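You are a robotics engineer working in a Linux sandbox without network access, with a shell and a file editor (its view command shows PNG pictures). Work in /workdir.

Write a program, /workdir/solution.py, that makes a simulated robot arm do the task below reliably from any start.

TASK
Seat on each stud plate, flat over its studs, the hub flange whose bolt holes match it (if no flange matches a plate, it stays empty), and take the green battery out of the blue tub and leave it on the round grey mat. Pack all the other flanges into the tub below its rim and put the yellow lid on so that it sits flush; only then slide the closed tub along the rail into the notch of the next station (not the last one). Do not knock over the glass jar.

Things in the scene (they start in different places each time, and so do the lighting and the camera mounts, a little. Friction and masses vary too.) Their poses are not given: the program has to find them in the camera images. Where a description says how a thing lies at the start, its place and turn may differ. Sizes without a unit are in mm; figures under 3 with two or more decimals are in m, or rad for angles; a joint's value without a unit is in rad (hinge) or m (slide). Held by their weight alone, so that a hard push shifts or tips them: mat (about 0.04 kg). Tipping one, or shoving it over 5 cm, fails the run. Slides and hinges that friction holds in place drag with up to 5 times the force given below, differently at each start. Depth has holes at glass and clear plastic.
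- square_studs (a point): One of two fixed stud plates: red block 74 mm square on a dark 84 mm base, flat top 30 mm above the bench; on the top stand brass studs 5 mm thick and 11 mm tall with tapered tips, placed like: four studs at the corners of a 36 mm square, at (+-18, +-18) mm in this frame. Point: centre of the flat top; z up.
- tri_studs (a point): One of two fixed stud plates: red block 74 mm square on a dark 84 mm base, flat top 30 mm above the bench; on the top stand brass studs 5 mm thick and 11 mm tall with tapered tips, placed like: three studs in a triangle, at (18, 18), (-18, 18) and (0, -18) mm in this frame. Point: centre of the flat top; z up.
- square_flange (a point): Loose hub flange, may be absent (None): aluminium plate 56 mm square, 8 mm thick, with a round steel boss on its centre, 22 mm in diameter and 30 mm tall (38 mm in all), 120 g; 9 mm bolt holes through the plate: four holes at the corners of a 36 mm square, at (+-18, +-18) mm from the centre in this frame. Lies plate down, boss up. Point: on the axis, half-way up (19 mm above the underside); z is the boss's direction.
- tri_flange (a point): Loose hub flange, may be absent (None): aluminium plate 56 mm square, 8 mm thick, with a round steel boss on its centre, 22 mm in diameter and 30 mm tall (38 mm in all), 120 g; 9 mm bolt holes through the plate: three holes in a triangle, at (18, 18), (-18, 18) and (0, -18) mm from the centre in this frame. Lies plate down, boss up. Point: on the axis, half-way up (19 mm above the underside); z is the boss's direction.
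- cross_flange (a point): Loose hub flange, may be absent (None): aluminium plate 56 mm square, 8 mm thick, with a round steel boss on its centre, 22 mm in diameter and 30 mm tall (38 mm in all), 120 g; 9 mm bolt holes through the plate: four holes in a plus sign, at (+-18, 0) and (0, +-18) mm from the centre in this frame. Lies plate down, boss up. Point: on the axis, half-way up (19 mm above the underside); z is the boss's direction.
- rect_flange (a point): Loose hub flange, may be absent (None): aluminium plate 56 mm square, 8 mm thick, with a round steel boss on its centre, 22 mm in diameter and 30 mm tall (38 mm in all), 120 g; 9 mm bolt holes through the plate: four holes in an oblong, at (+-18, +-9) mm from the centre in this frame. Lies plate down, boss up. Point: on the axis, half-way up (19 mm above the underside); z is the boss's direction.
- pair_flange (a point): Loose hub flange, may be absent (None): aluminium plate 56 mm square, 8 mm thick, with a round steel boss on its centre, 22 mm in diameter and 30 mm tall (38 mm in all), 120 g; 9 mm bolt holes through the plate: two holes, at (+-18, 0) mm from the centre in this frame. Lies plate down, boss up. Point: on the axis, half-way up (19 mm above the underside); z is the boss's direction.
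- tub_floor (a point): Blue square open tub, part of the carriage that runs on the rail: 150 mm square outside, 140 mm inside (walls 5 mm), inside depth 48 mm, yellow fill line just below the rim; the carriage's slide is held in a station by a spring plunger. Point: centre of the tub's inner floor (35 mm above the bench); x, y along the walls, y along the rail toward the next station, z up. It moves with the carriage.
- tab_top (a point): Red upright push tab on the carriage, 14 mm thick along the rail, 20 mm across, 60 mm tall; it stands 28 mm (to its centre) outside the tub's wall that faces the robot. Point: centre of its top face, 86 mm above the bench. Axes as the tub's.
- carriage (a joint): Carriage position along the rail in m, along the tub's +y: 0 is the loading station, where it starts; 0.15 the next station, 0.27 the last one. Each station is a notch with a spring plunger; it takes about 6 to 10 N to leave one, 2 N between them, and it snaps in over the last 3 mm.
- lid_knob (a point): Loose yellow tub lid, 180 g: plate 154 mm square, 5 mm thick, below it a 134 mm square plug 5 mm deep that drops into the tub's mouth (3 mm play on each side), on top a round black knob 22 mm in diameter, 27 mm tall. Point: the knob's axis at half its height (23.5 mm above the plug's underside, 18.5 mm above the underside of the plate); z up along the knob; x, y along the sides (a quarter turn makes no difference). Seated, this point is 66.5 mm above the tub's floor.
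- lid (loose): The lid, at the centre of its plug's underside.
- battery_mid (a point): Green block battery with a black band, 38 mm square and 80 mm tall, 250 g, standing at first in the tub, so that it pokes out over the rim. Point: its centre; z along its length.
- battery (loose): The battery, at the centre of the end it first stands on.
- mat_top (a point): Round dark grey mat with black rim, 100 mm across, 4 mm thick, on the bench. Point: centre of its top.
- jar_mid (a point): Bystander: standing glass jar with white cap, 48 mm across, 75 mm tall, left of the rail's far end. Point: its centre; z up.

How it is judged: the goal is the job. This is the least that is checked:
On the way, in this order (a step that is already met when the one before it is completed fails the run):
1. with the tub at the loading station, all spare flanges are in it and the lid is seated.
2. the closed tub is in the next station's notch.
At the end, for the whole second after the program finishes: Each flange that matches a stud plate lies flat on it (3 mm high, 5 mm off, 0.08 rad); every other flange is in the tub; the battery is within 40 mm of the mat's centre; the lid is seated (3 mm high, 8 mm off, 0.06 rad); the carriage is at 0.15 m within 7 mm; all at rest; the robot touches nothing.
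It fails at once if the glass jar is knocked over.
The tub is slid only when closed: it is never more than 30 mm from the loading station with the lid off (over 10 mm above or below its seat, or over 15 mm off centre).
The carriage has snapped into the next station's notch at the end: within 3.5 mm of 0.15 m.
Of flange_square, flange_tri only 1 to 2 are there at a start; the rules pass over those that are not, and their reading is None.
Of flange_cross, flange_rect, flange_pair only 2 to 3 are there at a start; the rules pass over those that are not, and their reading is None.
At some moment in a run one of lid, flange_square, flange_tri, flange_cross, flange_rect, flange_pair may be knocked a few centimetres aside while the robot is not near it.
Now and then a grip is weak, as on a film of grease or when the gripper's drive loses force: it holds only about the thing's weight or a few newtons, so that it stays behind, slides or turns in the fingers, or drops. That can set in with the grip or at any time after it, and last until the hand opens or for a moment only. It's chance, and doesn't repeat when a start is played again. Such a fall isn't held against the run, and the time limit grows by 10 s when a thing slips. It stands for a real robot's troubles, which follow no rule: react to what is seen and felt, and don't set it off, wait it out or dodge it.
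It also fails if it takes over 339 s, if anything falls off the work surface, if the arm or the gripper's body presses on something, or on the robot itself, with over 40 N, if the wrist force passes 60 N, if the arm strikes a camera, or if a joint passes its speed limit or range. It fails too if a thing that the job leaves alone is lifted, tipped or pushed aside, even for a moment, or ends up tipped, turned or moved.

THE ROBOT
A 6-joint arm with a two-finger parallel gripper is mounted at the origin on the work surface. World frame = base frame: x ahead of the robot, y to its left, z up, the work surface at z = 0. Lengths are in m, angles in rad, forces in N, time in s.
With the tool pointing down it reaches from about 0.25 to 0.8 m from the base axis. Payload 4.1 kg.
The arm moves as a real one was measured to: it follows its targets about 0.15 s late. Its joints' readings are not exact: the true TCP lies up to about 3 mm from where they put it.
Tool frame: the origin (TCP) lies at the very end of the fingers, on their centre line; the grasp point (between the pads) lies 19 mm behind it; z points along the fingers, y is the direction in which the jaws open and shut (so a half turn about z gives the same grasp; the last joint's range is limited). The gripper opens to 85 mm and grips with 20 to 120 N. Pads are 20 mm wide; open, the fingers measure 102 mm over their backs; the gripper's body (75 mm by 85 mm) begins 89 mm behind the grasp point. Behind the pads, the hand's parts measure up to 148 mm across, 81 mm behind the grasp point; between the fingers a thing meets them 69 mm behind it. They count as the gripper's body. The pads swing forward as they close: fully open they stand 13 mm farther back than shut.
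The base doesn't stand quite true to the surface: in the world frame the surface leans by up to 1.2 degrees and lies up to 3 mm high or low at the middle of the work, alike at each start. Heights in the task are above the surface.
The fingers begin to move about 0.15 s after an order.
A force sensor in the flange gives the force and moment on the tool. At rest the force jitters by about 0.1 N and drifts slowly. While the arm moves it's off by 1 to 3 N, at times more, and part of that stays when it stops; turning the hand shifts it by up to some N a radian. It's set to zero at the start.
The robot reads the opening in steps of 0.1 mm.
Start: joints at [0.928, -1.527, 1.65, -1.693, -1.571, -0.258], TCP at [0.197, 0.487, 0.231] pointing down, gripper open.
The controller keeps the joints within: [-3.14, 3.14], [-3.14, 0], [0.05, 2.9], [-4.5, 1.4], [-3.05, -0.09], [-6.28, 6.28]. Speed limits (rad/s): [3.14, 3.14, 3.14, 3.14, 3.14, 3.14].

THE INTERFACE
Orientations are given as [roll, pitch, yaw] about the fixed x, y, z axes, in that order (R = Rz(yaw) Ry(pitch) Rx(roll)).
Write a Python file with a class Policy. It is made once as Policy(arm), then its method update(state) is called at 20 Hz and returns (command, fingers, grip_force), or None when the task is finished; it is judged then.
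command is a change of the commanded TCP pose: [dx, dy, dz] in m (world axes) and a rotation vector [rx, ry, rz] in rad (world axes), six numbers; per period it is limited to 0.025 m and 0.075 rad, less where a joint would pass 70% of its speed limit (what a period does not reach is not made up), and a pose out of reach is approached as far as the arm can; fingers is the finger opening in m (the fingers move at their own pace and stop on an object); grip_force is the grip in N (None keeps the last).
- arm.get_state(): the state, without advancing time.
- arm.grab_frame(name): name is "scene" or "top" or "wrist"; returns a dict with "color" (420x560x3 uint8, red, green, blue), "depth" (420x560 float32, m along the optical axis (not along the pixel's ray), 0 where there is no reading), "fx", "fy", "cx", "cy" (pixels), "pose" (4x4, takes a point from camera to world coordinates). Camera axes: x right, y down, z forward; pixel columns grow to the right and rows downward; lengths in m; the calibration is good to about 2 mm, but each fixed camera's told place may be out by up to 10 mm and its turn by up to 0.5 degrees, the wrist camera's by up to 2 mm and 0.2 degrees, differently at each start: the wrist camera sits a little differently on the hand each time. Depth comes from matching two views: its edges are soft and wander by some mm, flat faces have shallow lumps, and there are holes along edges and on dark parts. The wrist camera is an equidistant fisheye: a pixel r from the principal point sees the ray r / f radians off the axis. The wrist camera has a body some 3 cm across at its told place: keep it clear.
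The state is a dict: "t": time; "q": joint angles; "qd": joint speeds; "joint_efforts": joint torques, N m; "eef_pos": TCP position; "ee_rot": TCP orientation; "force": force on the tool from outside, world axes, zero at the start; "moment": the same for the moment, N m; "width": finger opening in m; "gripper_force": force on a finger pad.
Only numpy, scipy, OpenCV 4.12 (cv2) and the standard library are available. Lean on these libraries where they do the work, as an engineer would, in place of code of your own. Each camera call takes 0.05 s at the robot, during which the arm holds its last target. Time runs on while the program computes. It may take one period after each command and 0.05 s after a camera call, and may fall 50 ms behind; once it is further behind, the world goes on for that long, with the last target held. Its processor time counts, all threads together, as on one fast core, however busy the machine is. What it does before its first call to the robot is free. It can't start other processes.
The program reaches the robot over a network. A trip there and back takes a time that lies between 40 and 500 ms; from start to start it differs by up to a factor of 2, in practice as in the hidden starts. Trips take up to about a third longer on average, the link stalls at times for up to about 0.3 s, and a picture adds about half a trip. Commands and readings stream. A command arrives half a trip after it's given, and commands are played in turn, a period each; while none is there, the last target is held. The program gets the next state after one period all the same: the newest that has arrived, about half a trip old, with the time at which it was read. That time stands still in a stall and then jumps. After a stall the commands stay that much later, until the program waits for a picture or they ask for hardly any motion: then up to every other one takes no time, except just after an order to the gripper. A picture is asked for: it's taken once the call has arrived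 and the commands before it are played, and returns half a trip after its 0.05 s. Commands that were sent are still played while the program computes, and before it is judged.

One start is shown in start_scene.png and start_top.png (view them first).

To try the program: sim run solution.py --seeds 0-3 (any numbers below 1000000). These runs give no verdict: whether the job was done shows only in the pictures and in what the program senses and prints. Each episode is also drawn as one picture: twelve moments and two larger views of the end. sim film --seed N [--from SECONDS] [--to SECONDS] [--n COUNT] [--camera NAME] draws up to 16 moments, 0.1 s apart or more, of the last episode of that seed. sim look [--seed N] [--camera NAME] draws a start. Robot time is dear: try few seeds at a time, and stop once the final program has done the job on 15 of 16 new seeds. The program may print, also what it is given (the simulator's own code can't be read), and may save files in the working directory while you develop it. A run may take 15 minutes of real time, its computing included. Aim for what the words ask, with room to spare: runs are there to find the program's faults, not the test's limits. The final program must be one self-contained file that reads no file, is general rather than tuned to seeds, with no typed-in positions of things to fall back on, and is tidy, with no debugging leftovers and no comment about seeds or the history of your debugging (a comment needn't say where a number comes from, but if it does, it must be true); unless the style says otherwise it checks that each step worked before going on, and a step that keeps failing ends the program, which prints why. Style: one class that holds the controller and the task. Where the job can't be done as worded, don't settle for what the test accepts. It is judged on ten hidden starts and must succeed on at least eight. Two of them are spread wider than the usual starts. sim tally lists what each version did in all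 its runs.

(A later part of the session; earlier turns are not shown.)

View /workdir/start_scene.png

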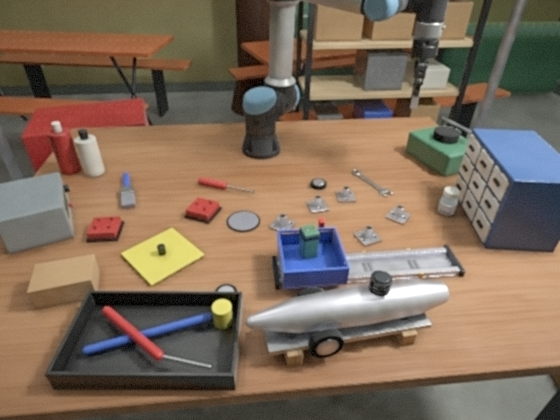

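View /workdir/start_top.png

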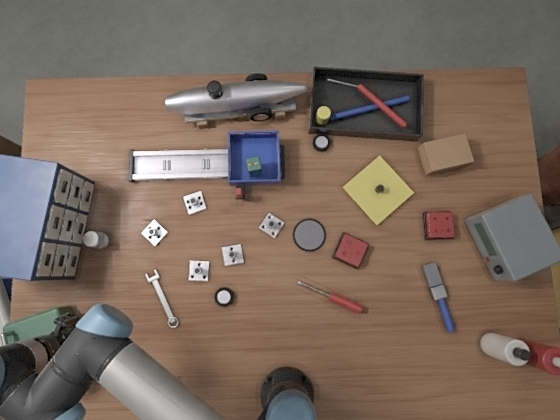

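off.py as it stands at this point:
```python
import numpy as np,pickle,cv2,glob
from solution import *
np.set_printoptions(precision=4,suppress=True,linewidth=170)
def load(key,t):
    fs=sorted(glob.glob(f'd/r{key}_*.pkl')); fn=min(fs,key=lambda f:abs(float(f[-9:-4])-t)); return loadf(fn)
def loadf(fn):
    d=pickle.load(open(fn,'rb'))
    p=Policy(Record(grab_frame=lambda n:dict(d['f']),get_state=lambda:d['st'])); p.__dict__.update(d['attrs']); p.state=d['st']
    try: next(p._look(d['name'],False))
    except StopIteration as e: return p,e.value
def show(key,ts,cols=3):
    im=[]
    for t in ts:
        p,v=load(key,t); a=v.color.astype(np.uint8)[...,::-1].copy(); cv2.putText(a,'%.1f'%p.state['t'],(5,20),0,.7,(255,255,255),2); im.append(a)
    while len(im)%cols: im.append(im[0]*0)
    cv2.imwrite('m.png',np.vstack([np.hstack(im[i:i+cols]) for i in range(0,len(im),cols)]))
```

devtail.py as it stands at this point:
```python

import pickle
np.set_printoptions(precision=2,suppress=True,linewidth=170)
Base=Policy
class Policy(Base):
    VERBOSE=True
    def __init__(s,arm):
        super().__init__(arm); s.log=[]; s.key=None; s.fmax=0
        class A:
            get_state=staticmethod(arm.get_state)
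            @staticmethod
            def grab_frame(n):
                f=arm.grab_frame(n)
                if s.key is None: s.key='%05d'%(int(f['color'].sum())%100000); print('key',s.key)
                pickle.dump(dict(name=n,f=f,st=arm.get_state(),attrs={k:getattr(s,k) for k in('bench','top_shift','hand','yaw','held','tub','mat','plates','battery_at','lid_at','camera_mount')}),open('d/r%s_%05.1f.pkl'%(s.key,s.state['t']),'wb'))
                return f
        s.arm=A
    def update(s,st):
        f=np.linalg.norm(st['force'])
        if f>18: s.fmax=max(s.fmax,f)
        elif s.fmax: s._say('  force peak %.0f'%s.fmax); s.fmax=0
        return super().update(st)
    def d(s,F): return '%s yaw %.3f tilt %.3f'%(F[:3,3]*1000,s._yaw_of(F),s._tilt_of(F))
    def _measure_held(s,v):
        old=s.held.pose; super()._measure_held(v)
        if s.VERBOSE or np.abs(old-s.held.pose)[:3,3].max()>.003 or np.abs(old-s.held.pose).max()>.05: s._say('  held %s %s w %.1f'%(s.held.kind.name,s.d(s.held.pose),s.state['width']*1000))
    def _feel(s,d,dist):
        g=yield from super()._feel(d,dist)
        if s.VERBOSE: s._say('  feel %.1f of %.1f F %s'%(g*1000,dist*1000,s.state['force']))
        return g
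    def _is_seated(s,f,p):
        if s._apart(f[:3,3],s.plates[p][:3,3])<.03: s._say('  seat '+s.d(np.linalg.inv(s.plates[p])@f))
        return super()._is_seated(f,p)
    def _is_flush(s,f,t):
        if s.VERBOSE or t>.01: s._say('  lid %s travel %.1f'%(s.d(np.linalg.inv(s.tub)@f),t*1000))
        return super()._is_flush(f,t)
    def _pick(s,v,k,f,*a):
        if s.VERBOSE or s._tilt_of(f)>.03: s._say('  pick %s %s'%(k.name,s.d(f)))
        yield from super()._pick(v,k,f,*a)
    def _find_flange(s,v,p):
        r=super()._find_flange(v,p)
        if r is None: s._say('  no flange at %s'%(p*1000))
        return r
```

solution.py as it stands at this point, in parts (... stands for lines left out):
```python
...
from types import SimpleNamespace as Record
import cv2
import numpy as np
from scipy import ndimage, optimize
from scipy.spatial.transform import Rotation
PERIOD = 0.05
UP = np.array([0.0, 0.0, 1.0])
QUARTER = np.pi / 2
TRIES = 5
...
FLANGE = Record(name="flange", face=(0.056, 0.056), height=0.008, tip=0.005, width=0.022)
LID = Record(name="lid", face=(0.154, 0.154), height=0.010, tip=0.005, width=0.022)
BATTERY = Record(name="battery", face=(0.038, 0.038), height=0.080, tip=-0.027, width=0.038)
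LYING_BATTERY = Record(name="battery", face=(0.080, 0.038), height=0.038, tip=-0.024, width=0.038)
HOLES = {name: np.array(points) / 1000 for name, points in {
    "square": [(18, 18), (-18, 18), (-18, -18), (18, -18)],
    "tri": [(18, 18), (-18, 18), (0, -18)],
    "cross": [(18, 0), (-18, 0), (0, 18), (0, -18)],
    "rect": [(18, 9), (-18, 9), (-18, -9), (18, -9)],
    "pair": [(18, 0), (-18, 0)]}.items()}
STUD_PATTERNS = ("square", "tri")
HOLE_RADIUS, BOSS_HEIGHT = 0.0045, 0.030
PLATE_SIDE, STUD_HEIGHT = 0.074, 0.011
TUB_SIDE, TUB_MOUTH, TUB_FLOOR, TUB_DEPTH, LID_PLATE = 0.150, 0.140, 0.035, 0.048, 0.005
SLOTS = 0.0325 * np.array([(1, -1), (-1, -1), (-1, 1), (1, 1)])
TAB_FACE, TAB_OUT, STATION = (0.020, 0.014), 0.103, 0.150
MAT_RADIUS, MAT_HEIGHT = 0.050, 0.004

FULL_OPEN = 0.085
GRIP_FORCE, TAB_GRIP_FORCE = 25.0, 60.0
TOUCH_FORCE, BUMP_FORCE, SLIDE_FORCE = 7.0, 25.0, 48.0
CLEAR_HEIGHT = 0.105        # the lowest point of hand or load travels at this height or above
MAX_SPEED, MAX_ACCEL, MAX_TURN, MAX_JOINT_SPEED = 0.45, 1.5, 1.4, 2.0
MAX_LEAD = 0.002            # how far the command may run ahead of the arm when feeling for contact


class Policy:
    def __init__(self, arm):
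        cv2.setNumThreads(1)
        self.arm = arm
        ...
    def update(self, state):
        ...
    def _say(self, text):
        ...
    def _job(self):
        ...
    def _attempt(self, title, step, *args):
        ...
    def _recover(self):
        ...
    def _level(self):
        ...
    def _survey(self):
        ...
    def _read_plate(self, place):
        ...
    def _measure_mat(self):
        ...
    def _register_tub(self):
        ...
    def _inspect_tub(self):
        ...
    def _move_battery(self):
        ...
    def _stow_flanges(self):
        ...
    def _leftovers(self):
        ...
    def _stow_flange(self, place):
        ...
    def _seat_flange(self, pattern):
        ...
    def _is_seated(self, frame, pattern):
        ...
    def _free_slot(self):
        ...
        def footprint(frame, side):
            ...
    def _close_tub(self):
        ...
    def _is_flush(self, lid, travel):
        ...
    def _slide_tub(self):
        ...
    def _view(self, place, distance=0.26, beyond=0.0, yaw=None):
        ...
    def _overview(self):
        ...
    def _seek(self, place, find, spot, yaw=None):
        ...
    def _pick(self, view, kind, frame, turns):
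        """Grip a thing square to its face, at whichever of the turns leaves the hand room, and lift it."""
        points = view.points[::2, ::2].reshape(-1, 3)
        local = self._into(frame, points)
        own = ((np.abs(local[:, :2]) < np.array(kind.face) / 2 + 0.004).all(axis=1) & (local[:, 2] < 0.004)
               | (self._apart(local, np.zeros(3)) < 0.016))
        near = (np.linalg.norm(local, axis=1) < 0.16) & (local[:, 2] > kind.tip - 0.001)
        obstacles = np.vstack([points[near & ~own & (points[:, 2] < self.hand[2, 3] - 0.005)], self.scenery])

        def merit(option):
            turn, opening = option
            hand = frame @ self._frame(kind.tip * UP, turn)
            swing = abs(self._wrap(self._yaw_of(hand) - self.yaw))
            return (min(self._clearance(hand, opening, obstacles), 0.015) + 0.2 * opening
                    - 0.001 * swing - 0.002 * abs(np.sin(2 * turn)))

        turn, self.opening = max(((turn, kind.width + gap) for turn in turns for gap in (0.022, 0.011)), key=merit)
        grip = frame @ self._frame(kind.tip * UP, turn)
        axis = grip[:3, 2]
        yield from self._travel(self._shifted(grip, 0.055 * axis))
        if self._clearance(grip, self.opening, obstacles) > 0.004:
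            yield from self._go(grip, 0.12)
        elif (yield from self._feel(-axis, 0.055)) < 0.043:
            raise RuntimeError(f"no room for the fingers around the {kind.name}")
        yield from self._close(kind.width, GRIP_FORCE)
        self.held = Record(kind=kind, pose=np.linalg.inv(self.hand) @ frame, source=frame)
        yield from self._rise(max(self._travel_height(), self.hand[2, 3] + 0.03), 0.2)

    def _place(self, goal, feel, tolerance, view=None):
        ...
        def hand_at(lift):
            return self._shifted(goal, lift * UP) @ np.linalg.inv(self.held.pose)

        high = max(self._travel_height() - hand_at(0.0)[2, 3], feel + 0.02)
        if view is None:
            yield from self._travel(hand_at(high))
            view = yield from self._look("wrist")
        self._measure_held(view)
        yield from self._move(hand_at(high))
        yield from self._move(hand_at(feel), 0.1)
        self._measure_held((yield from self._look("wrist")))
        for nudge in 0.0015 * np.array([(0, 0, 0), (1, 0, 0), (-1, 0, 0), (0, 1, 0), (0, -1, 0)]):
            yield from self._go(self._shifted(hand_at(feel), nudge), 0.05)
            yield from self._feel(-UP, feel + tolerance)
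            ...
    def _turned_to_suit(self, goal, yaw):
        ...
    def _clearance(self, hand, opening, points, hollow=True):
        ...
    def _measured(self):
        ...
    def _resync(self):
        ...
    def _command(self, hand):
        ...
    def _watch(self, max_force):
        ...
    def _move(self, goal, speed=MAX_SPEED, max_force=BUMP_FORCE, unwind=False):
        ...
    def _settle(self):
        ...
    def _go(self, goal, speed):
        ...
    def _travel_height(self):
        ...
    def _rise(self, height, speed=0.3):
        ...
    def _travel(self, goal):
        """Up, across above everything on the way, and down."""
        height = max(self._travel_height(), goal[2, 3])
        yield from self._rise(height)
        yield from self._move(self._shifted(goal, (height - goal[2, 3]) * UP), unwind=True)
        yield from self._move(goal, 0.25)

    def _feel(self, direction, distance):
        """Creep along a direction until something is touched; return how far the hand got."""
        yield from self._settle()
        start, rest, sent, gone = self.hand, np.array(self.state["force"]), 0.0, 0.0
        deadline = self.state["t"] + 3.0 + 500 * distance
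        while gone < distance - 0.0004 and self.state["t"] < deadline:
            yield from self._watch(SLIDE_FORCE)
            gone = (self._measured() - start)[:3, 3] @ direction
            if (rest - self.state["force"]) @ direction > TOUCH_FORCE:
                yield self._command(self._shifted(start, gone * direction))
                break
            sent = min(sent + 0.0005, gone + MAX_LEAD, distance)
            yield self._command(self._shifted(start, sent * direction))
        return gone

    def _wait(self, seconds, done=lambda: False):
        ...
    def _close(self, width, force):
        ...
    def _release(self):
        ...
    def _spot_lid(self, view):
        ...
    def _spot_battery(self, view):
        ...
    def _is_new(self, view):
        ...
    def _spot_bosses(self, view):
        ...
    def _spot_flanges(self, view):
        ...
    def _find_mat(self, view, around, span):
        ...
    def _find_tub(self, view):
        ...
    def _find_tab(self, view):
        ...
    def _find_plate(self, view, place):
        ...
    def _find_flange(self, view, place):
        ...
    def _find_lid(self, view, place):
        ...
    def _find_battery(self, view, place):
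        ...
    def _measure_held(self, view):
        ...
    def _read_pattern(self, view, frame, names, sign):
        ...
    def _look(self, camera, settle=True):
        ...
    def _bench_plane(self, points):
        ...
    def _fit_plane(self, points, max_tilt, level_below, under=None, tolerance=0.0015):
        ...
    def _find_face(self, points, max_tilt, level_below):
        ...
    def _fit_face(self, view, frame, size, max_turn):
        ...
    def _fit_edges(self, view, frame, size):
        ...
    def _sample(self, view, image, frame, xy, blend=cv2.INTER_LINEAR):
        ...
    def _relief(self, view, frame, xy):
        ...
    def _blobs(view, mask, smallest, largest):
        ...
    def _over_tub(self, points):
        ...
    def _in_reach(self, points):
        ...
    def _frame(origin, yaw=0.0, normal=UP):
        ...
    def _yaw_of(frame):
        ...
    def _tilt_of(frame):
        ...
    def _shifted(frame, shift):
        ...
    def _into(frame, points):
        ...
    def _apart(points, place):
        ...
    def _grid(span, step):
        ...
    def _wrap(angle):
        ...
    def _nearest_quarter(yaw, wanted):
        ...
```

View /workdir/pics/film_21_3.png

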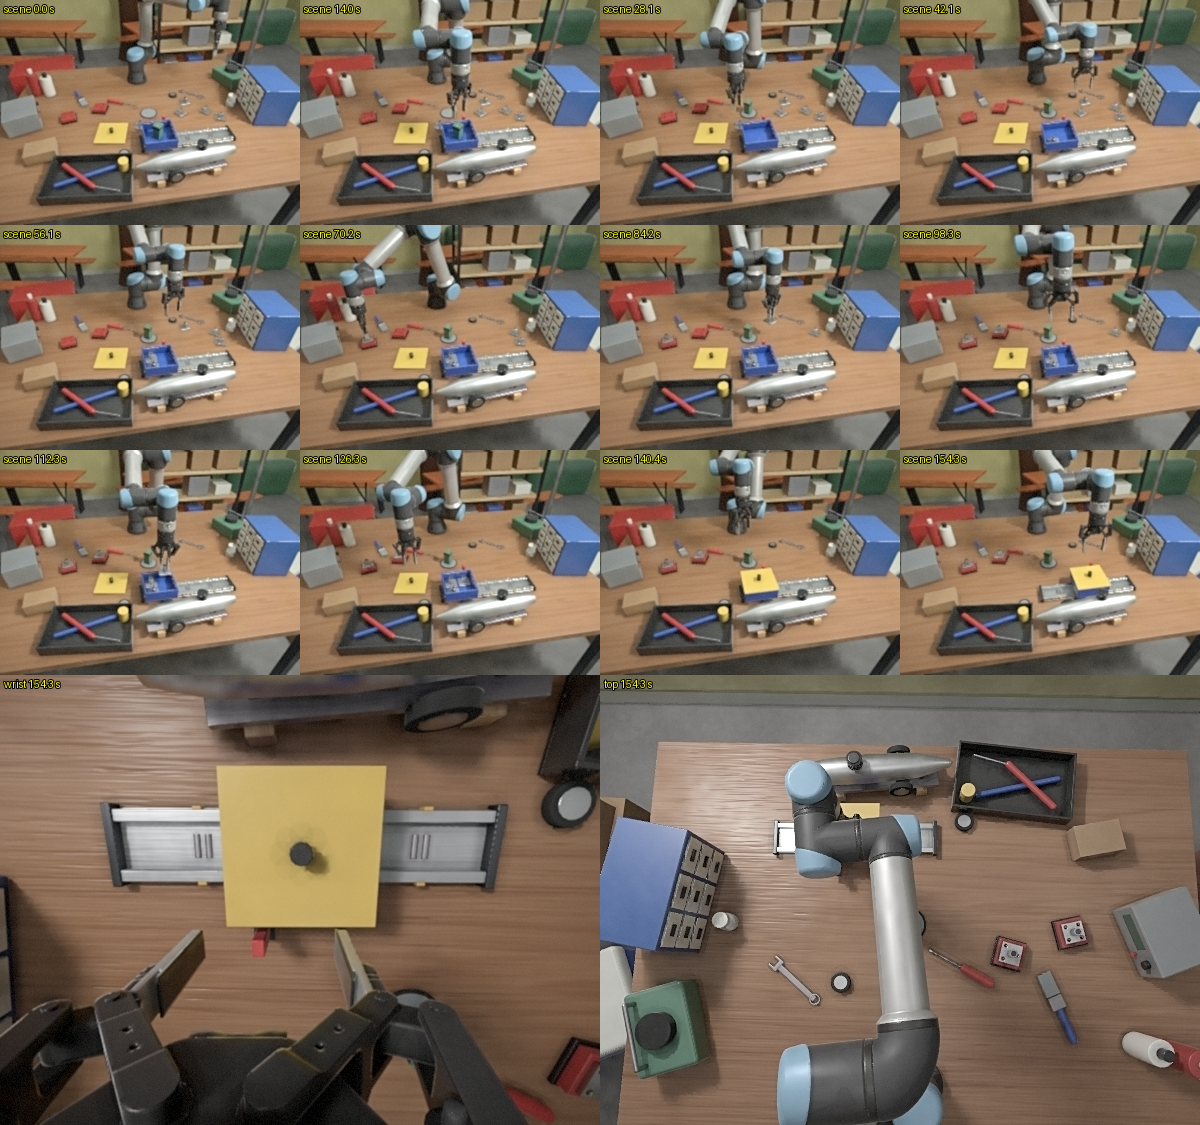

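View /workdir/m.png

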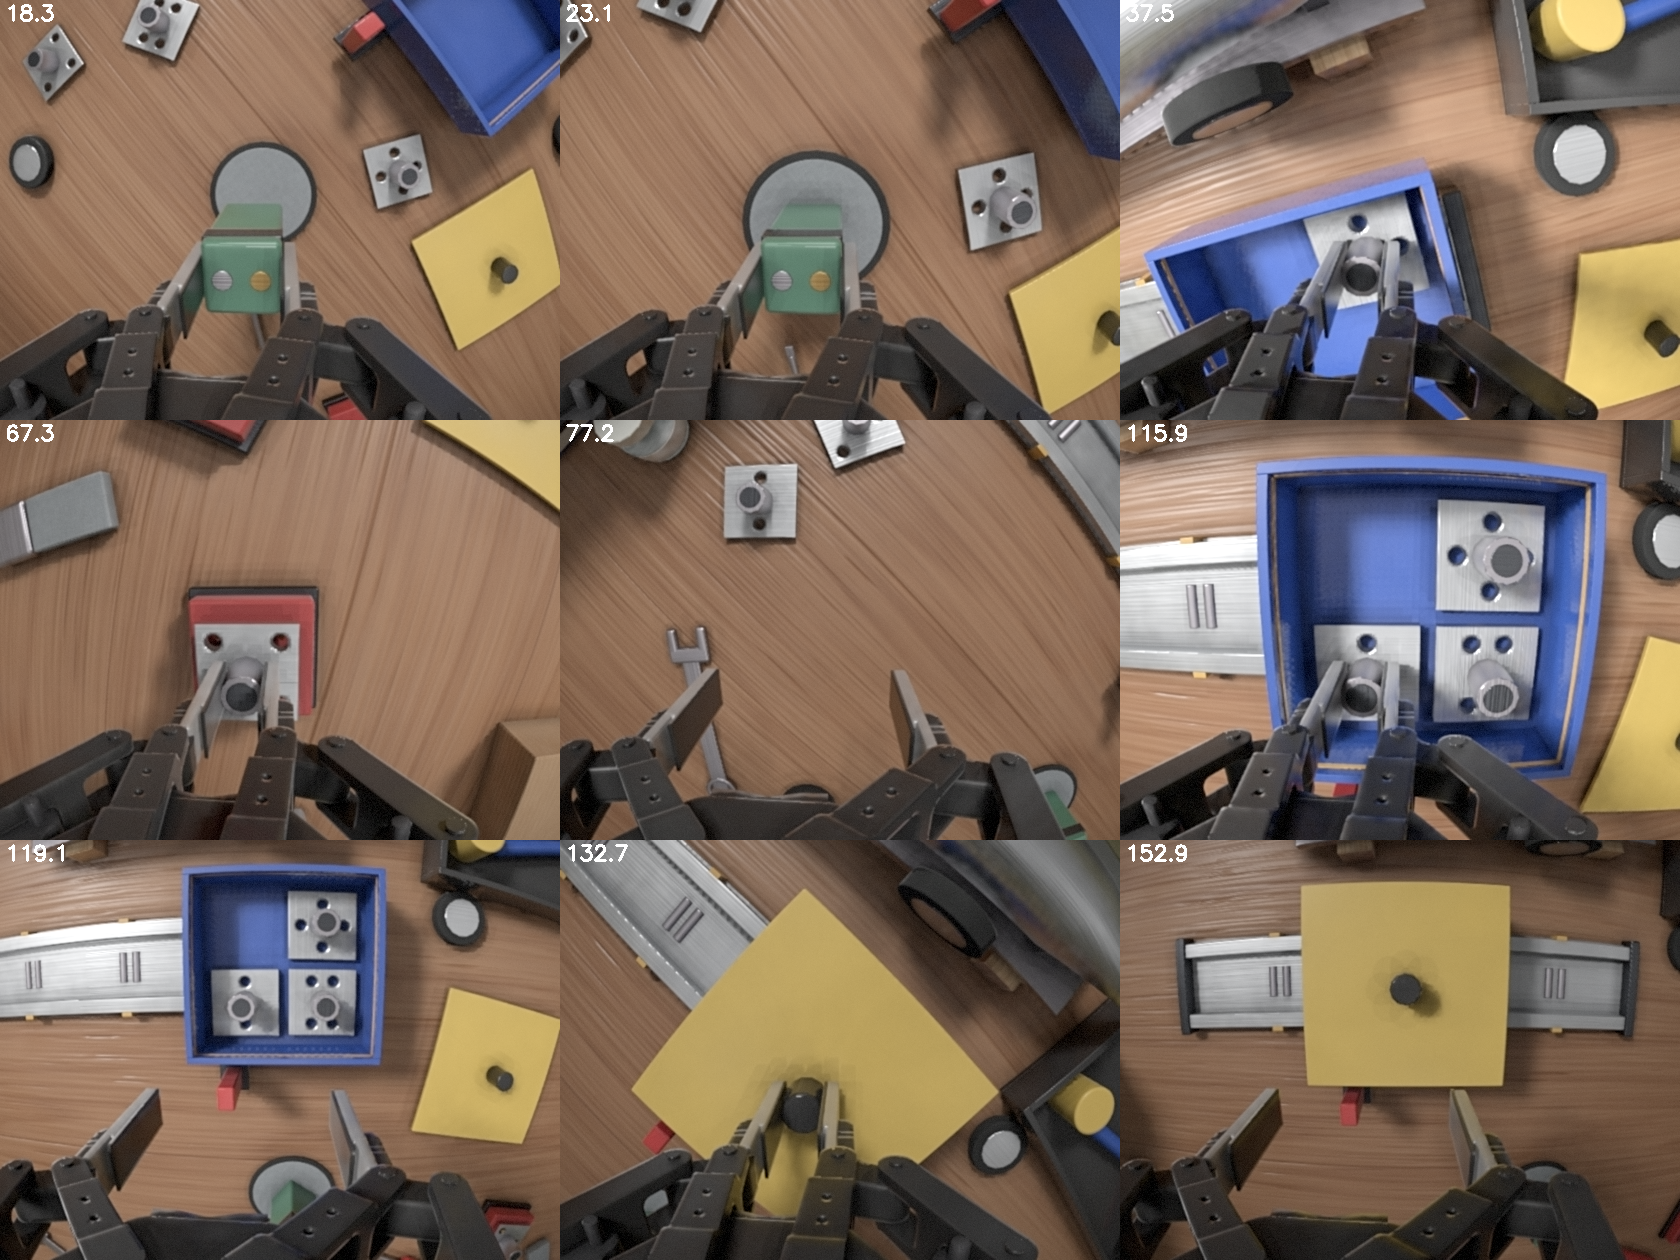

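```bash
cd /workdir; python3 - <<'E'
s=open('solution.py').read()
def rep(a,b):
    global s
    assert s.count(a)==1,a
    s=s.replace(a,b)
rep("MAX_LEAD = 0.002            # how far the command may run ahead of the arm when feeling for contact",
"# How far the command may run ahead of the arm when feeling for contact, before and after it is due.\nLEAD, LEAD_WHEN_DUE = 0.0016, 0.0007")
rep("def _feel(self, direction, distance):","def _feel(self, direction, distance, due=np.inf):")
rep("gone + MAX_LEAD, distance)","gone + LEAD, max(due, gone + LEAD_WHEN_DUE), distance)")
rep("self._feel(-UP, feel + tolerance)","self._feel(-UP, feel + tolerance, feel)")
rep("[(1, -1), (-1, -1), (-1, 1), (1, 1)]","[(-1, -1), (-1, 1), (1, 1), (1, -1)]")
rep("(self._apart(local, np.zeros(3)) < 0.016))","(self._apart(local, np.zeros(3)) < min(kind.face) / 2))")
open('solution.py','w').write(s)
s=open('devtail.py').read()
rep("def _feel(s,d,dist):","def _feel(s,d,dist,*a):");rep("_feel(d,dist)","_feel(d,dist,*a)")
rep("        return super().update(st)","""        if s.tab_home is not None and s.opening==0: s.log.append((round(1000*(s._measured()[:3,3]-s.tab_home)@s.tub[:3,1],1),*np.round(st['force'],0)))
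        elif s.log:
            if s.VERBOSE: print(np.array(s.log[8::6]).T)
            s.log=[]
        return super().update(st)""")
open('devtail.py','w').write(s)
E
cat solution.py devtail.py > dev.py; time sim run dev.py --seeds 0,1,2,5
```

```text
seed 0: ran (156.87 s, 1.61 s of it while the program computed)
  peaks (forces smoothed over 0.04 s; joint_speed as a share of its limit): {'wrist_N': 16.9, 'joint_speed': 0.54}
  printed:
    key 16238
    [ 14.0 s]   pick battery [697.6  116.87 114.3 ] yaw 1.937 tilt 0.000
    [ 19.4 s]   held battery [ 2.03 -1.66 26.75] yaw 1.564 tilt 0.001 w 36.7
    [ 22.0 s]   held battery [ 2.01 -1.57 26.76] yaw 1.550 tilt 0.001 w 36.7
    [ 24.9 s]   feel 6.3 of 12.0 F [ 0.9  -0.67  7.76]
    [ 25.3 s]   held battery [ 2.02 -1.54 26.73] yaw 1.544 tilt 0.001 w 36.7
    [ 28.4 s] the battery is on the mat
    [ 30.4 s]   pick flange [413.69  81.52   7.05] yaw -0.117 tilt 0.000
    [ 36.6 s]   held flange [ 0.22 -0.81 -5.42] yaw -0.267 tilt 0.000 w 19.9
    [ 38.6 s]   held flange [ 0.31 -0.78 -5.48] yaw -0.267 tilt 0.001 w 19.9
    [ 41.3 s]   feel 6.5 of 10.0 F [ 2.92 -3.56  6.86]
    [ 41.7 s]   held flange [ 0.4  -0.88 -5.51] yaw -0.266 tilt 0.000 w 19.9
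    [ 42.8 s] put the rect flange in the tub
    [ 47.6 s]   pick flange [330.99 259.05   7.33] yaw 0.040 tilt 0.000
    [ 54.3 s]   held flange [-0.4  -0.85 -5.61] yaw 0.003 tilt 0.000 w 19.9
    [ 56.7 s]   held flange [-0.2  -0.95 -5.65] yaw 0.013 tilt 0.000 w 19.9
    [ 61.9 s]   feel 15.2 of 19.0 F [ 4.13 -5.19  7.58]
    [ 62.3 s]   held flange [-0.17 -0.92 -5.72] yaw 0.002 tilt 0.000 w 19.9
    [ 65.0 s]   seat [0.97 0.49 8.02] yaw -1.586 tilt 0.000
    [ 65.0 s] the square flange is seated
    [ 68.4 s]   pick flange [343.65 358.7    7.66] yaw 0.013 tilt 0.000
    [ 74.8 s]   held flange [-0.25 -0.95 -5.72] yaw 0.003 tilt 0.000 w 19.9
    [ 76.8 s]   held flange [-0.16 -0.98 -5.71] yaw 0.005 tilt 0.001 w 19.9
    [ 79.7 s]   feel 6.5 of 10.0 F [ 3.33 -5.64  7.71]
    [ 80.0 s]   held flange [-0.14 -0.99 -5.79] yaw 0.003 tilt 0.000 w 19.9
    [ 81.1 s] put the pair flange in the tub
    [ 87.3 s]   no flange at [205.3  724.75 121.91]
    [ 95.3 s] seated: square; flanges in the tub: 2
    [ 97.9 s]   lid [ -92.45 -381.81  -73.24] yaw 2.852 tilt 0.000 travel 0.0
    [ 97.9 s]   pick lid [ 559.32 -276.11    9.35] yaw 2.766 tilt 0.000
    [104.3 s]   held lid [-0.37 -0.73 -5.54] yaw 3.140 tilt 0.000 w 19.8
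    [105.7 s]   held lid [-0.47 -0.76 -5.48] yaw 3.141 tilt 0.001 w 19.8
    [109.2 s]   feel 10.4 of 13.0 F [ 2.75 -5.6   6.96]
    [109.7 s]   held lid [-0.42 -0.81 -5.51] yaw 3.141 tilt 0.000 w 19.8
    [112.7 s]   lid [0.29 0.34 4.85] yaw 1.571 tilt 0.000 travel 0.0
    [112.7 s] the lid is flush
    [114.5 s] the battery is on the mat
    [116.7 s]   lid [0.27 0.39 4.85] yaw 1.571 tilt 0.000 travel 0.0
    [120.7 s]   force peak 21
    [124.1 s]   force peak 23
    [[ -0.    0.9   0.9   1.    2.2   6.5  14.5  25.2  34.4  50.8  65.3  79.2  94.3 107.3 119.9 129.6 138.7 145.5 148.8 149.4 149.5]
     [  5.    4.    4.    3.   -1.   -1.    2.    2.    3.    4.    5.    6.    7.    8.    9.   10.    7.   10.   12.   12.   12. ]
     [ -6.    1.    1.   -2.  -15.  -13.   -8.  -11.  -11.  -11.  -11.  -11.  -11.  -11.  -11.  -11.  -18.  -12.  -10.  -10.  -10. ]
     [  1.    5.    5.    6.    9.    8.    7.    7.    6.    5.    5.    4.    4.    4.    3.    3.    6.    3.    3.    2.    2. ]]
    [128.3 s]   lid [  1.82 147.4    5.05] yaw -3.141 tilt 0.000 travel 146.7
    [[146.7 147.4 147.4 149.  149.8]
     [  6.    5.    5.    1.    1. ]
     [ -6.   -1.   -1.   -8.   -8. ]
     [  0.    3.    4.    7.    7. ]]
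    [135.0 s]   lid [  1.78 147.55   5.05] yaw -3.142 tilt 0.000 travel 147.7
    [[147.7 148.4 148.3 149.  149.8]
     [  6.    5.    5.    1.    1. ]
     [ -5.   -1.   -1.   -8.   -8. ]
     [  0.    3.    4.    7.    7. ]]
    [141.9 s]   lid [  1.76 147.32   5.04] yaw 3.141 tilt 0.000 travel 147.3
    [[147.3 148.  148.  149.2 149.8]
     [  5.    5.    5.    1.    1. ]
     [ -5.   -1.   -1.   -8.   -8. ]
     [  1.    3.    3.    6.    7. ]]
    [148.7 s]   lid [  1.73 147.01   5.05] yaw 3.141 tilt 0.000 travel 147.2
    [[147.3 148.  148.  148.9 149.8]
     [  5.    5.    5.    1.    1. ]
     [ -6.   -1.   -1.   -9.   -8. ]
     [  0.    3.    3.    7.    7. ]]
    [153.7 s] sliding the tub: the carriage does not settle in the notch
    [155.5 s]   lid [  1.72 146.65   5.05] yaw 1.569 tilt 0.000 travel 148.1
    [155.5 s] the closed tub is 148.1 mm along the rail
    [155.5 s] job done
seed 1: ran (151.05 s, 1.47 s of it while the program computed)
  peaks (forces smoothed over 0.04 s; joint_speed as a share of its limit): {'wrist_N': 18.15, 'joint_speed': 0.6}
  printed:
    key 01786
    [ 12.2 s]   pick battery [705.42  58.78 113.61] yaw 2.473 tilt 0.000
    [ 17.6 s]   held battery [ 0.13  0.91 27.3 ] yaw 1.513 tilt 0.001 w 36.7
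    [ 20.1 s]   held battery [ 1.01  0.46 27.34] yaw 1.554 tilt 0.001 w 36.7
    [ 22.2 s]   feel 5.6 of 12.0 F [-6.32  3.   13.22]
    [ 22.4 s]   held battery [ 1.05  0.19 27.29] yaw 1.559 tilt 0.001 w 36.7
    [ 25.2 s] the battery is on the mat
    [ 26.6 s]   pick flange [529.01  16.56   6.43] yaw -0.484 tilt 0.000
    [ 32.5 s]   held flange [-0.07  1.23 -4.85] yaw -1.572 tilt 0.000 w 20.0
    [ 34.3 s]   held flange [ 0.02  1.16 -4.83] yaw -1.573 tilt 0.001 w 20.0
    [ 36.1 s]   feel 5.9 of 10.0 F [-6.32  0.02  6.78]
    [ 36.3 s]   held flange [ 0.07  1.12 -4.82] yaw -1.574 tilt 0.000 w 20.0
    [ 37.3 s] put the rect flange in the tub
    [ 42.5 s]   pick flange [406.62 204.53   7.38] yaw 2.985 tilt 0.000
    [ 50.5 s]   held flange [ 0.19  0.96 -5.09] yaw -3.133 tilt 0.000 w 20.0
    [ 52.6 s]   held flange [ 0.22  0.87 -5.05] yaw -3.135 tilt 0.001 w 20.0
    [ 56.5 s]   feel 14.9 of 19.0 F [-1.12  9.68  8.72]
    [ 56.8 s]   held flange [ 0.39  0.96 -5.06] yaw -3.135 tilt 0.000 w 20.0
    [ 59.3 s]   seat [ 1.38 -3.93  8.83] yaw -0.015 tilt 0.000
    [ 59.3 s] the tri flange is seated
    [ 64.5 s]   pick flange [440.96 271.64   7.55] yaw 0.010 tilt 0.000
    [ 70.5 s]   held flange [-1.02  1.08 -5.4 ] yaw 0.022 tilt 0.000 w 20.0
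    [ 72.3 s]   held flange [-1.7   1.17 -5.38] yaw -0.001 tilt 0.001 w 20.0
    [ 74.7 s]   feel 5.8 of 10.0 F [-6.62 -0.28  7.12]
    [ 75.0 s]   held flange [-1.66  1.15 -5.44] yaw -0.000 tilt 0.000 w 20.0
    [ 75.9 s] put the cross flange in the tub
    [ 80.0 s]   pick flange [476.83 446.25   7.86] yaw 0.466 tilt 0.000
    [ 87.3 s]   held flange [-1.01  1.15 -5.09] yaw 0.003 tilt 0.000 w 19.9
    [ 89.5 s]   held flange [-0.99  1.12 -5.04] yaw 0.004 tilt 0.001 w 19.9
    [ 93.0 s]   feel 14.7 of 19.0 F [-0.64  1.88  8.34]
    [ 93.2 s]   held flange [-0.99  1.23 -5.19] yaw 0.004 tilt 0.000 w 19.9
    [ 95.6 s]   seat [-0.8   1.09  7.97] yaw -1.574 tilt 0.000
    [ 95.6 s] the square flange is seated
    [102.4 s] seated: square, tri; flanges in the tub: 2
    [104.5 s]   lid [-197.2  -312.02  -73.17] yaw 1.200 tilt 0.000 travel 0.0
    [104.5 s]   pick lid [ 538.98 -282.17    8.47] yaw 1.298 tilt 0.000
    [110.4 s]   held lid [ 0.63  0.99 -4.93] yaw 1.570 tilt 0.000 w 19.9
    [111.6 s]   held lid [ 0.6  1.  -4.9] yaw 1.571 tilt 0.001 w 19.9
    [114.2 s]   feel 9.7 of 13.0 F [-6.97 -0.06  7.17]
    [114.5 s]   held lid [ 0.65  1.   -4.93] yaw 1.571 tilt 0.000 w 19.9
    [120.8 s] closing the tub: the lid is not in sight
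    [127.6 s] closing the tub: the lid is not in sight
    [137.9 s] closing the tub: it cannot be made out
    [142.8 s] closing the tub: the lid is not in sight
    [149.7 s] closing the tub: the lid is not in sight
    [149.7 s] giving up: closing the tub: the lid is not in sight (tried 5 times)
seed 2: ran (198.78 s, 2.22 s of it while the program computed)
  peaks (forces smoothed over 0.04 s; joint_speed as a share of its limit): {'wrist_N': 15.13, 'joint_speed': 0.56}
  printed:
    key 53771
    [ 13.4 s]   pick battery [646.78   4.99 112.23] yaw 0.095 tilt 0.000
    [ 18.5 s]   held battery [ 0.55 -1.27 26.69] yaw -0.009 tilt 0.001 w 36.7
    [ 21.2 s]   held battery [ 0.47 -1.24 26.72] yaw -0.010 tilt 0.002 w 36.7
    [ 23.2 s]   feel 6.3 of 12.0 F [-5.2   1.82  9.68]
    [ 23.6 s]   held battery [ 0.63 -1.36 26.66] yaw -0.008 tilt 0.002 w 36.7
    [ 26.6 s] the battery is on the mat
    [ 28.4 s]   pick flange [420.01  -5.42   5.91] yaw -0.441 tilt 0.000
    [ 34.5 s]   held flange [-0.43 -0.8  -5.55] yaw -0.003 tilt 0.000 w 20.0
    [ 36.5 s]   held flange [-0.39 -0.92 -5.55] yaw -0.001 tilt 0.001 w 20.0
    [ 38.8 s]   feel 6.3 of 10.0 F [-3.63 -0.41  6.4 ]
    [ 39.2 s]   held flange [-0.29 -0.91 -5.56] yaw -0.002 tilt 0.000 w 20.0
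    [ 40.2 s] put the pair flange in the tub
    [ 44.3 s]   pick flange [434.02 168.79   6.26] yaw 0.303 tilt 0.000
    [ 51.5 s]   held flange [ 0.05 -0.72 -5.64] yaw -0.000 tilt 0.000 w 19.9
    [ 53.8 s]   held flange [ 0.09 -0.79 -5.66] yaw -0.000 tilt 0.001 w 19.9
    [ 58.4 s]   feel 15.2 of 19.0 F [-2.9   0.71  7.49]
    [ 58.8 s]   held flange [ 0.18 -0.88 -5.79] yaw -0.001 tilt 0.000 w 19.9
    [ 61.5 s]   seat [0.62 0.84 7.86] yaw -1.567 tilt 0.000
    [ 61.5 s] the square flange is seated
    [ 64.9 s]   pick flange [369.63 284.05   6.77] yaw 0.263 tilt 0.000
    [ 71.0 s]   held flange [-0.19 -0.6  -5.76] yaw 0.000 tilt 0.000 w 19.9
    [ 74.8 s] stowing a flange: the arm does not reach its target
    [ 77.4 s]   held flange [ 0.02 -0.64 -5.67] yaw -0.002 tilt 0.001 w 19.9
    [ 79.8 s]   held flange [ 0.01 -0.78 -5.68] yaw 0.001 tilt 0.001 w 19.9
    [ 84.5 s]   feel 15.5 of 30.0 F [-3.04 -1.35  7.62]
    [ 84.9 s]   held flange [ 0.19 -0.76 -5.71] yaw 0.002 tilt 0.000 w 19.9
    [ 90.5 s]   pick flange [604.84  11.4   40.27] yaw -0.061 tilt 0.000
    [ 95.1 s]   held flange [ 0.13 -0.78 -5.42] yaw -0.001 tilt 0.000 w 19.9
    [ 97.0 s]   held flange [ 0.22 -0.89 -5.39] yaw -0.002 tilt 0.001 w 19.9
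    [ 99.3 s]   feel 6.3 of 10.0 F [-3.58 -0.23  6.35]
    [ 99.7 s]   held flange [ 0.33 -0.94 -5.44] yaw -0.001 tilt 0.000 w 19.9
    [100.7 s] put the pair flange in the tub
    [110.8 s]   pick flange [369.59 284.24   6.81] yaw 0.263 tilt 0.000
    [117.2 s]   held flange [-0.17 -0.66 -5.75] yaw 0.000 tilt 0.000 w 19.9
    [119.2 s]   held flange [-0.14 -0.73 -5.79] yaw -0.001 tilt 0.001 w 19.9
    [121.6 s]   feel 6.4 of 10.0 F [-3.81  0.14  7.51]
    [122.0 s]   held flange [-0.07 -0.76 -5.83] yaw -0.001 tilt 0.000 w 19.9
    [123.0 s] put the cross flange in the tub
    [127.7 s]   pick flange [283.14 352.93   7.57] yaw 1.694 tilt 0.000
    [135.0 s]   held flange [-0.02 -0.58 -5.73] yaw 1.561 tilt 0.000 w 19.9
    [137.5 s]   held flange [ 0.08 -0.63 -5.73] yaw 1.566 tilt 0.001 w 19.9
    [142.5 s]   feel 15.2 of 19.0 F [-3.24  1.34  7.03]
    [142.9 s]   held flange [ 0.25 -0.71 -5.82] yaw 1.566 tilt 0.000 w 19.9
    [145.6 s]   seat [0.06 1.1  8.64] yaw 0.002 tilt 0.000
    [145.6 s] the tri flange is seated
    [152.2 s] seated: square, tri; flanges in the tub: 2
    [154.8 s]   lid [   1.28 -318.5   -73.37] yaw 3.092 tilt 0.000 travel 0.0
    [154.8 s]   pick lid [ 625.72 -296.62    6.94] yaw 3.019 tilt 0.000
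    [160.8 s]   held lid [-0.04 -0.81 -5.29] yaw -3.141 tilt 0.001 w 19.8
    [162.2 s]   held lid [-0.05 -0.81 -5.31] yaw -3.140 tilt 0.001 w 19.8
    [165.5 s]   feel 10.4 of 13.0 F [-3.47 -0.59  5.73]
    [165.8 s]   held lid [ 0.04 -0.8  -5.31] yaw -3.140 tilt 0.000 w 19.8
    [168.7 s]   lid [ 0.11 -0.13  4.98] yaw 1.569 tilt 0.000 travel 0.0
    [168.7 s] the lid is flush
    [170.5 s] the battery is on the mat
    [172.4 s]   lid [ 0.12 -0.11  4.93] yaw 3.140 tilt 0.000 travel 0.0
    [[ -0.    0.7   0.7   0.8   2.5   6.4  15.   24.5  36.5  50.3  64.7  78.7  94.2 107.3 120.6 131.3 138.9 145.5 149.1 149.8]
     [ -2.   -5.   -5.   -5.   -7.   -7.   -5.   -5.   -4.   -4.   -3.   -1.   -1.    0.    1.    2.   -0.    3.    3.    4. ]
     [ -1.    5.    5.    2.   -8.   -6.   -1.   -4.   -4.   -4.   -4.   -4.   -4.   -4.   -4.   -4.  -11.   -5.   -3.   -3. ]
     [  1.    8.    7.    8.    9.    8.    7.    7.    6.    7.    6.    5.    5.    5.    4.    4.    7.    4.    3.    3. ]]
    [184.0 s]   lid [  1.29 146.86   5.23] yaw 1.570 tilt 0.000 travel 147.3
    [[147.4 147.8 147.8 149.5 150. ]
     [ -1.   -4.   -3.   -5.   -5. ]
     [ -1.    2.    2.   -1.   -2. ]
     [  0.    5.    6.    7.    7. ]]
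    [190.6 s]   lid [  1.2  146.8    5.19] yaw 1.569 tilt 0.000 travel 147.9
    [[147.9 148.4 148.4 149.8 150. ]
     [ -1.   -4.   -4.   -5.   -5. ]
     [ -1.    2.    2.   -2.   -2. ]
     [  1.    5.    5.    7.    7. ]]
    [197.3 s]   lid [  1.2  146.52   5.19] yaw 1.569 tilt 0.000 travel 148.2
    [197.3 s] the closed tub is 148.2 mm along the rail
    [197.3 s] job done
seed 5: ran (115.7 s, 1.37 s of it while the program computed)
  peaks (forces smoothed over 0.04 s; joint_speed as a share of its limit): {'wrist_N': 14.79, 'joint_speed': 0.56}
  printed:
    key 72128
    [ 12.5 s]   pick battery [627.47 -72.8  112.7 ] yaw 1.344 tilt 0.000
    [ 17.4 s]   held battery [ 2.33  0.85 26.71] yaw 1.543 tilt 0.001 w 36.8
    [ 19.8 s]   held battery [ 2.4  -1.61 26.76] yaw 1.544 tilt 0.001 w 36.8
    [ 22.0 s]   feel 6.5 of 12.0 F [0.4  0.45 8.41]
    [ 22.3 s]   held battery [ 2.55 -2.13 26.71] yaw 1.583 tilt 0.001 w 36.8
    [ 25.0 s] the battery is on the mat
    [ 26.6 s]   pick flange [491.75 179.37   6.36] yaw -0.278 tilt 0.000
    [ 33.0 s]   held flange [-0.25 -0.53 -5.69] yaw 0.000 tilt 0.000 w 19.9
    [ 35.3 s]   held flange [-0.17 -0.78 -5.7 ] yaw 0.001 tilt 0.001 w 19.9
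    [ 39.3 s]   feel 15.2 of 19.0 F [1.3  0.57 8.69]
    [ 39.6 s]   held flange [-0.15 -0.77 -5.8 ] yaw 0.002 tilt 0.001 w 19.9
    [ 42.1 s]   seat [-0.42 -0.8   7.94] yaw -0.001 tilt 0.000
    [ 42.1 s] the square flange is seated
    [ 44.5 s]   pick flange [372.41 249.45   6.97] yaw 1.741 tilt 0.000
    [ 50.5 s]   held flange [ 0.12 -0.75 -5.85] yaw 1.573 tilt 0.000 w 19.9
    [ 52.4 s]   held flange [ 0.26 -0.86 -5.77] yaw 1.571 tilt 0.001 w 19.9
    [ 54.5 s]   feel 6.4 of 10.0 F [ 1.3  -0.2   6.84]
    [ 54.8 s]   held flange [ 0.22 -0.91 -5.88] yaw 1.571 tilt 0.000 w 19.9
    [ 55.9 s] put the rect flange in the tub
    [ 61.6 s]   pick flange [433.47 366.35   7.04] yaw -0.005 tilt 0.000
    [ 67.7 s]   held flange [-0.34 -0.9  -5.87] yaw 0.001 tilt 0.000 w 19.9
    [ 69.5 s]   held flange [-0.23 -0.91 -5.83] yaw 0.001 tilt 0.001 w 19.9
    [ 71.5 s]   feel 6.4 of 10.0 F [ 0.74 -0.34  7.12]
    [ 71.8 s]   held flange [-0.24 -0.98 -5.91] yaw 0.000 tilt 0.000 w 19.9
    [ 72.8 s] put the pair flange in the tub
    [ 78.2 s] seated: square; flanges in the tub: 2
    [ 80.5 s]   lid [  26.24 -220.12  -73.18] yaw 1.386 tilt 0.000 travel 0.0
    [ 80.5 s]   pick lid [ 610.83 -300.99    7.82] yaw 1.350 tilt 0.000
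    [ 86.0 s]   held lid [-0.17 -0.87 -5.43] yaw 1.572 tilt 0.000 w 19.8
    [ 87.3 s]   held lid [-0.17 -0.88 -5.37] yaw 1.573 tilt 0.001 w 19.8
    [ 90.3 s]   feel 10.4 of 13.0 F [0.35 0.18 7.49]
    [ 90.6 s]   held lid [-0.18 -0.83 -5.4 ] yaw 1.572 tilt 0.000 w 19.8
    [ 93.3 s]   lid [ 0.01 -0.06  4.85] yaw 1.568 tilt 0.000 travel 0.0
    [ 93.3 s] the lid is flush
    [ 94.9 s] the battery is on the mat
    [ 96.7 s]   lid [ 0.03 -0.02  4.89] yaw 3.139 tilt 0.000 travel 0.0
    [[  0.    0.5   0.5   0.8   2.2   8.9  18.   27.8  38.6  50.3  63.   79.9  93.7 108.  120.5 131.2 138.6 145.  148.9 149.5]
     [  3.   -1.   -1.   -1.   -1.   -0.    0.    1.    1.    2.    3.    4.    4.    5.    6.    6.    6.    7.    8.    8. ]
     [ -1.    5.    4.   -3.  -13.   -8.   -8.   -7.   -8.   -7.   -8.   -7.   -7.   -7.   -7.   -7.  -12.   -8.   -5.   -5. ]
     [  0.    9.   10.    7.    4.    5.    5.    5.    4.    4.    4.    3.    3.    2.    2.    1.    2.    1.    1.    1. ]]
    [105.5 s]   force peak 22
    [107.8 s]   lid [  0.93 148.23   5.01] yaw 3.140 tilt 0.000 travel 147.7
    [[147.7 148.4 148.4 149.5 149.7]
     [  3.   -1.   -1.   -3.   -3. ]
     [ -1.    5.    3.   -4.   -4. ]
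     [  0.    8.    8.    9.   10. ]]
    [114.3 s]   lid [  0.94 148.21   5.02] yaw 3.140 tilt 0.000 travel 148.7
    [114.3 s] the closed tub is 148.7 mm along the rail
    [114.3 s] job done
seed 0 drawn, picture: /workdir/pics/film_25_0.png
seed 1 drawn, picture: /workdir/pics/film_25_1.png
seed 2 drawn, picture: /workdir/pics/film_25_2.png
seed 5 drawn, picture: /workdir/pics/film_25_5.png
4 run

real	5m47.169s
user	0m0.040s
sys	0m0.011s
```

```bash
cd /workdir; ls d | grep -E "r53771_0(4|7|8)|r01786_1[12]"; python3 -c "
from off import *
show('53771',[42,71,87.5]);a=cv2.imread('m.png')
show('01786',[114.5,117,120.8]);b=cv2.imread('m.png')
o=[]
for t in(116.7,155.5):
  p,v=load('16238',t)
  g=np.dstack(np.meshgrid(np.arange(-.12,.44,1/3000)[:1680],np.arange(-.07,.07,1/3000)))[...,::-1]
  o.append(np.nan_to_num(p._sample(v,v.color,p._shifted(p.tub,-.076*UP),g))[...,::-1].astype(np.uint8).copy())
  for y in(0,.15,.27): cv2.line(o[-1],(int((y+.12)*3000),0),(int((y+.12)*3000),420),(0,0,255),1)
cv2.imwrite('m.png',np.vstack([a,b]+o))"
```

View /workdir/m.png

```text
r01786_110.2.pkl
r01786_111.4.pkl
r01786_114.2.pkl
r01786_116.8.pkl
r01786_120.5.pkl
r01786_123.7.pkl
r01786_127.4.pkl
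r53771_041.7.pkl
r53771_043.8.pkl
r53771_070.8.pkl
r53771_077.0.pkl
r53771_079.4.pkl
r53771_084.5.pkl
r53771_088.5.pkl
```

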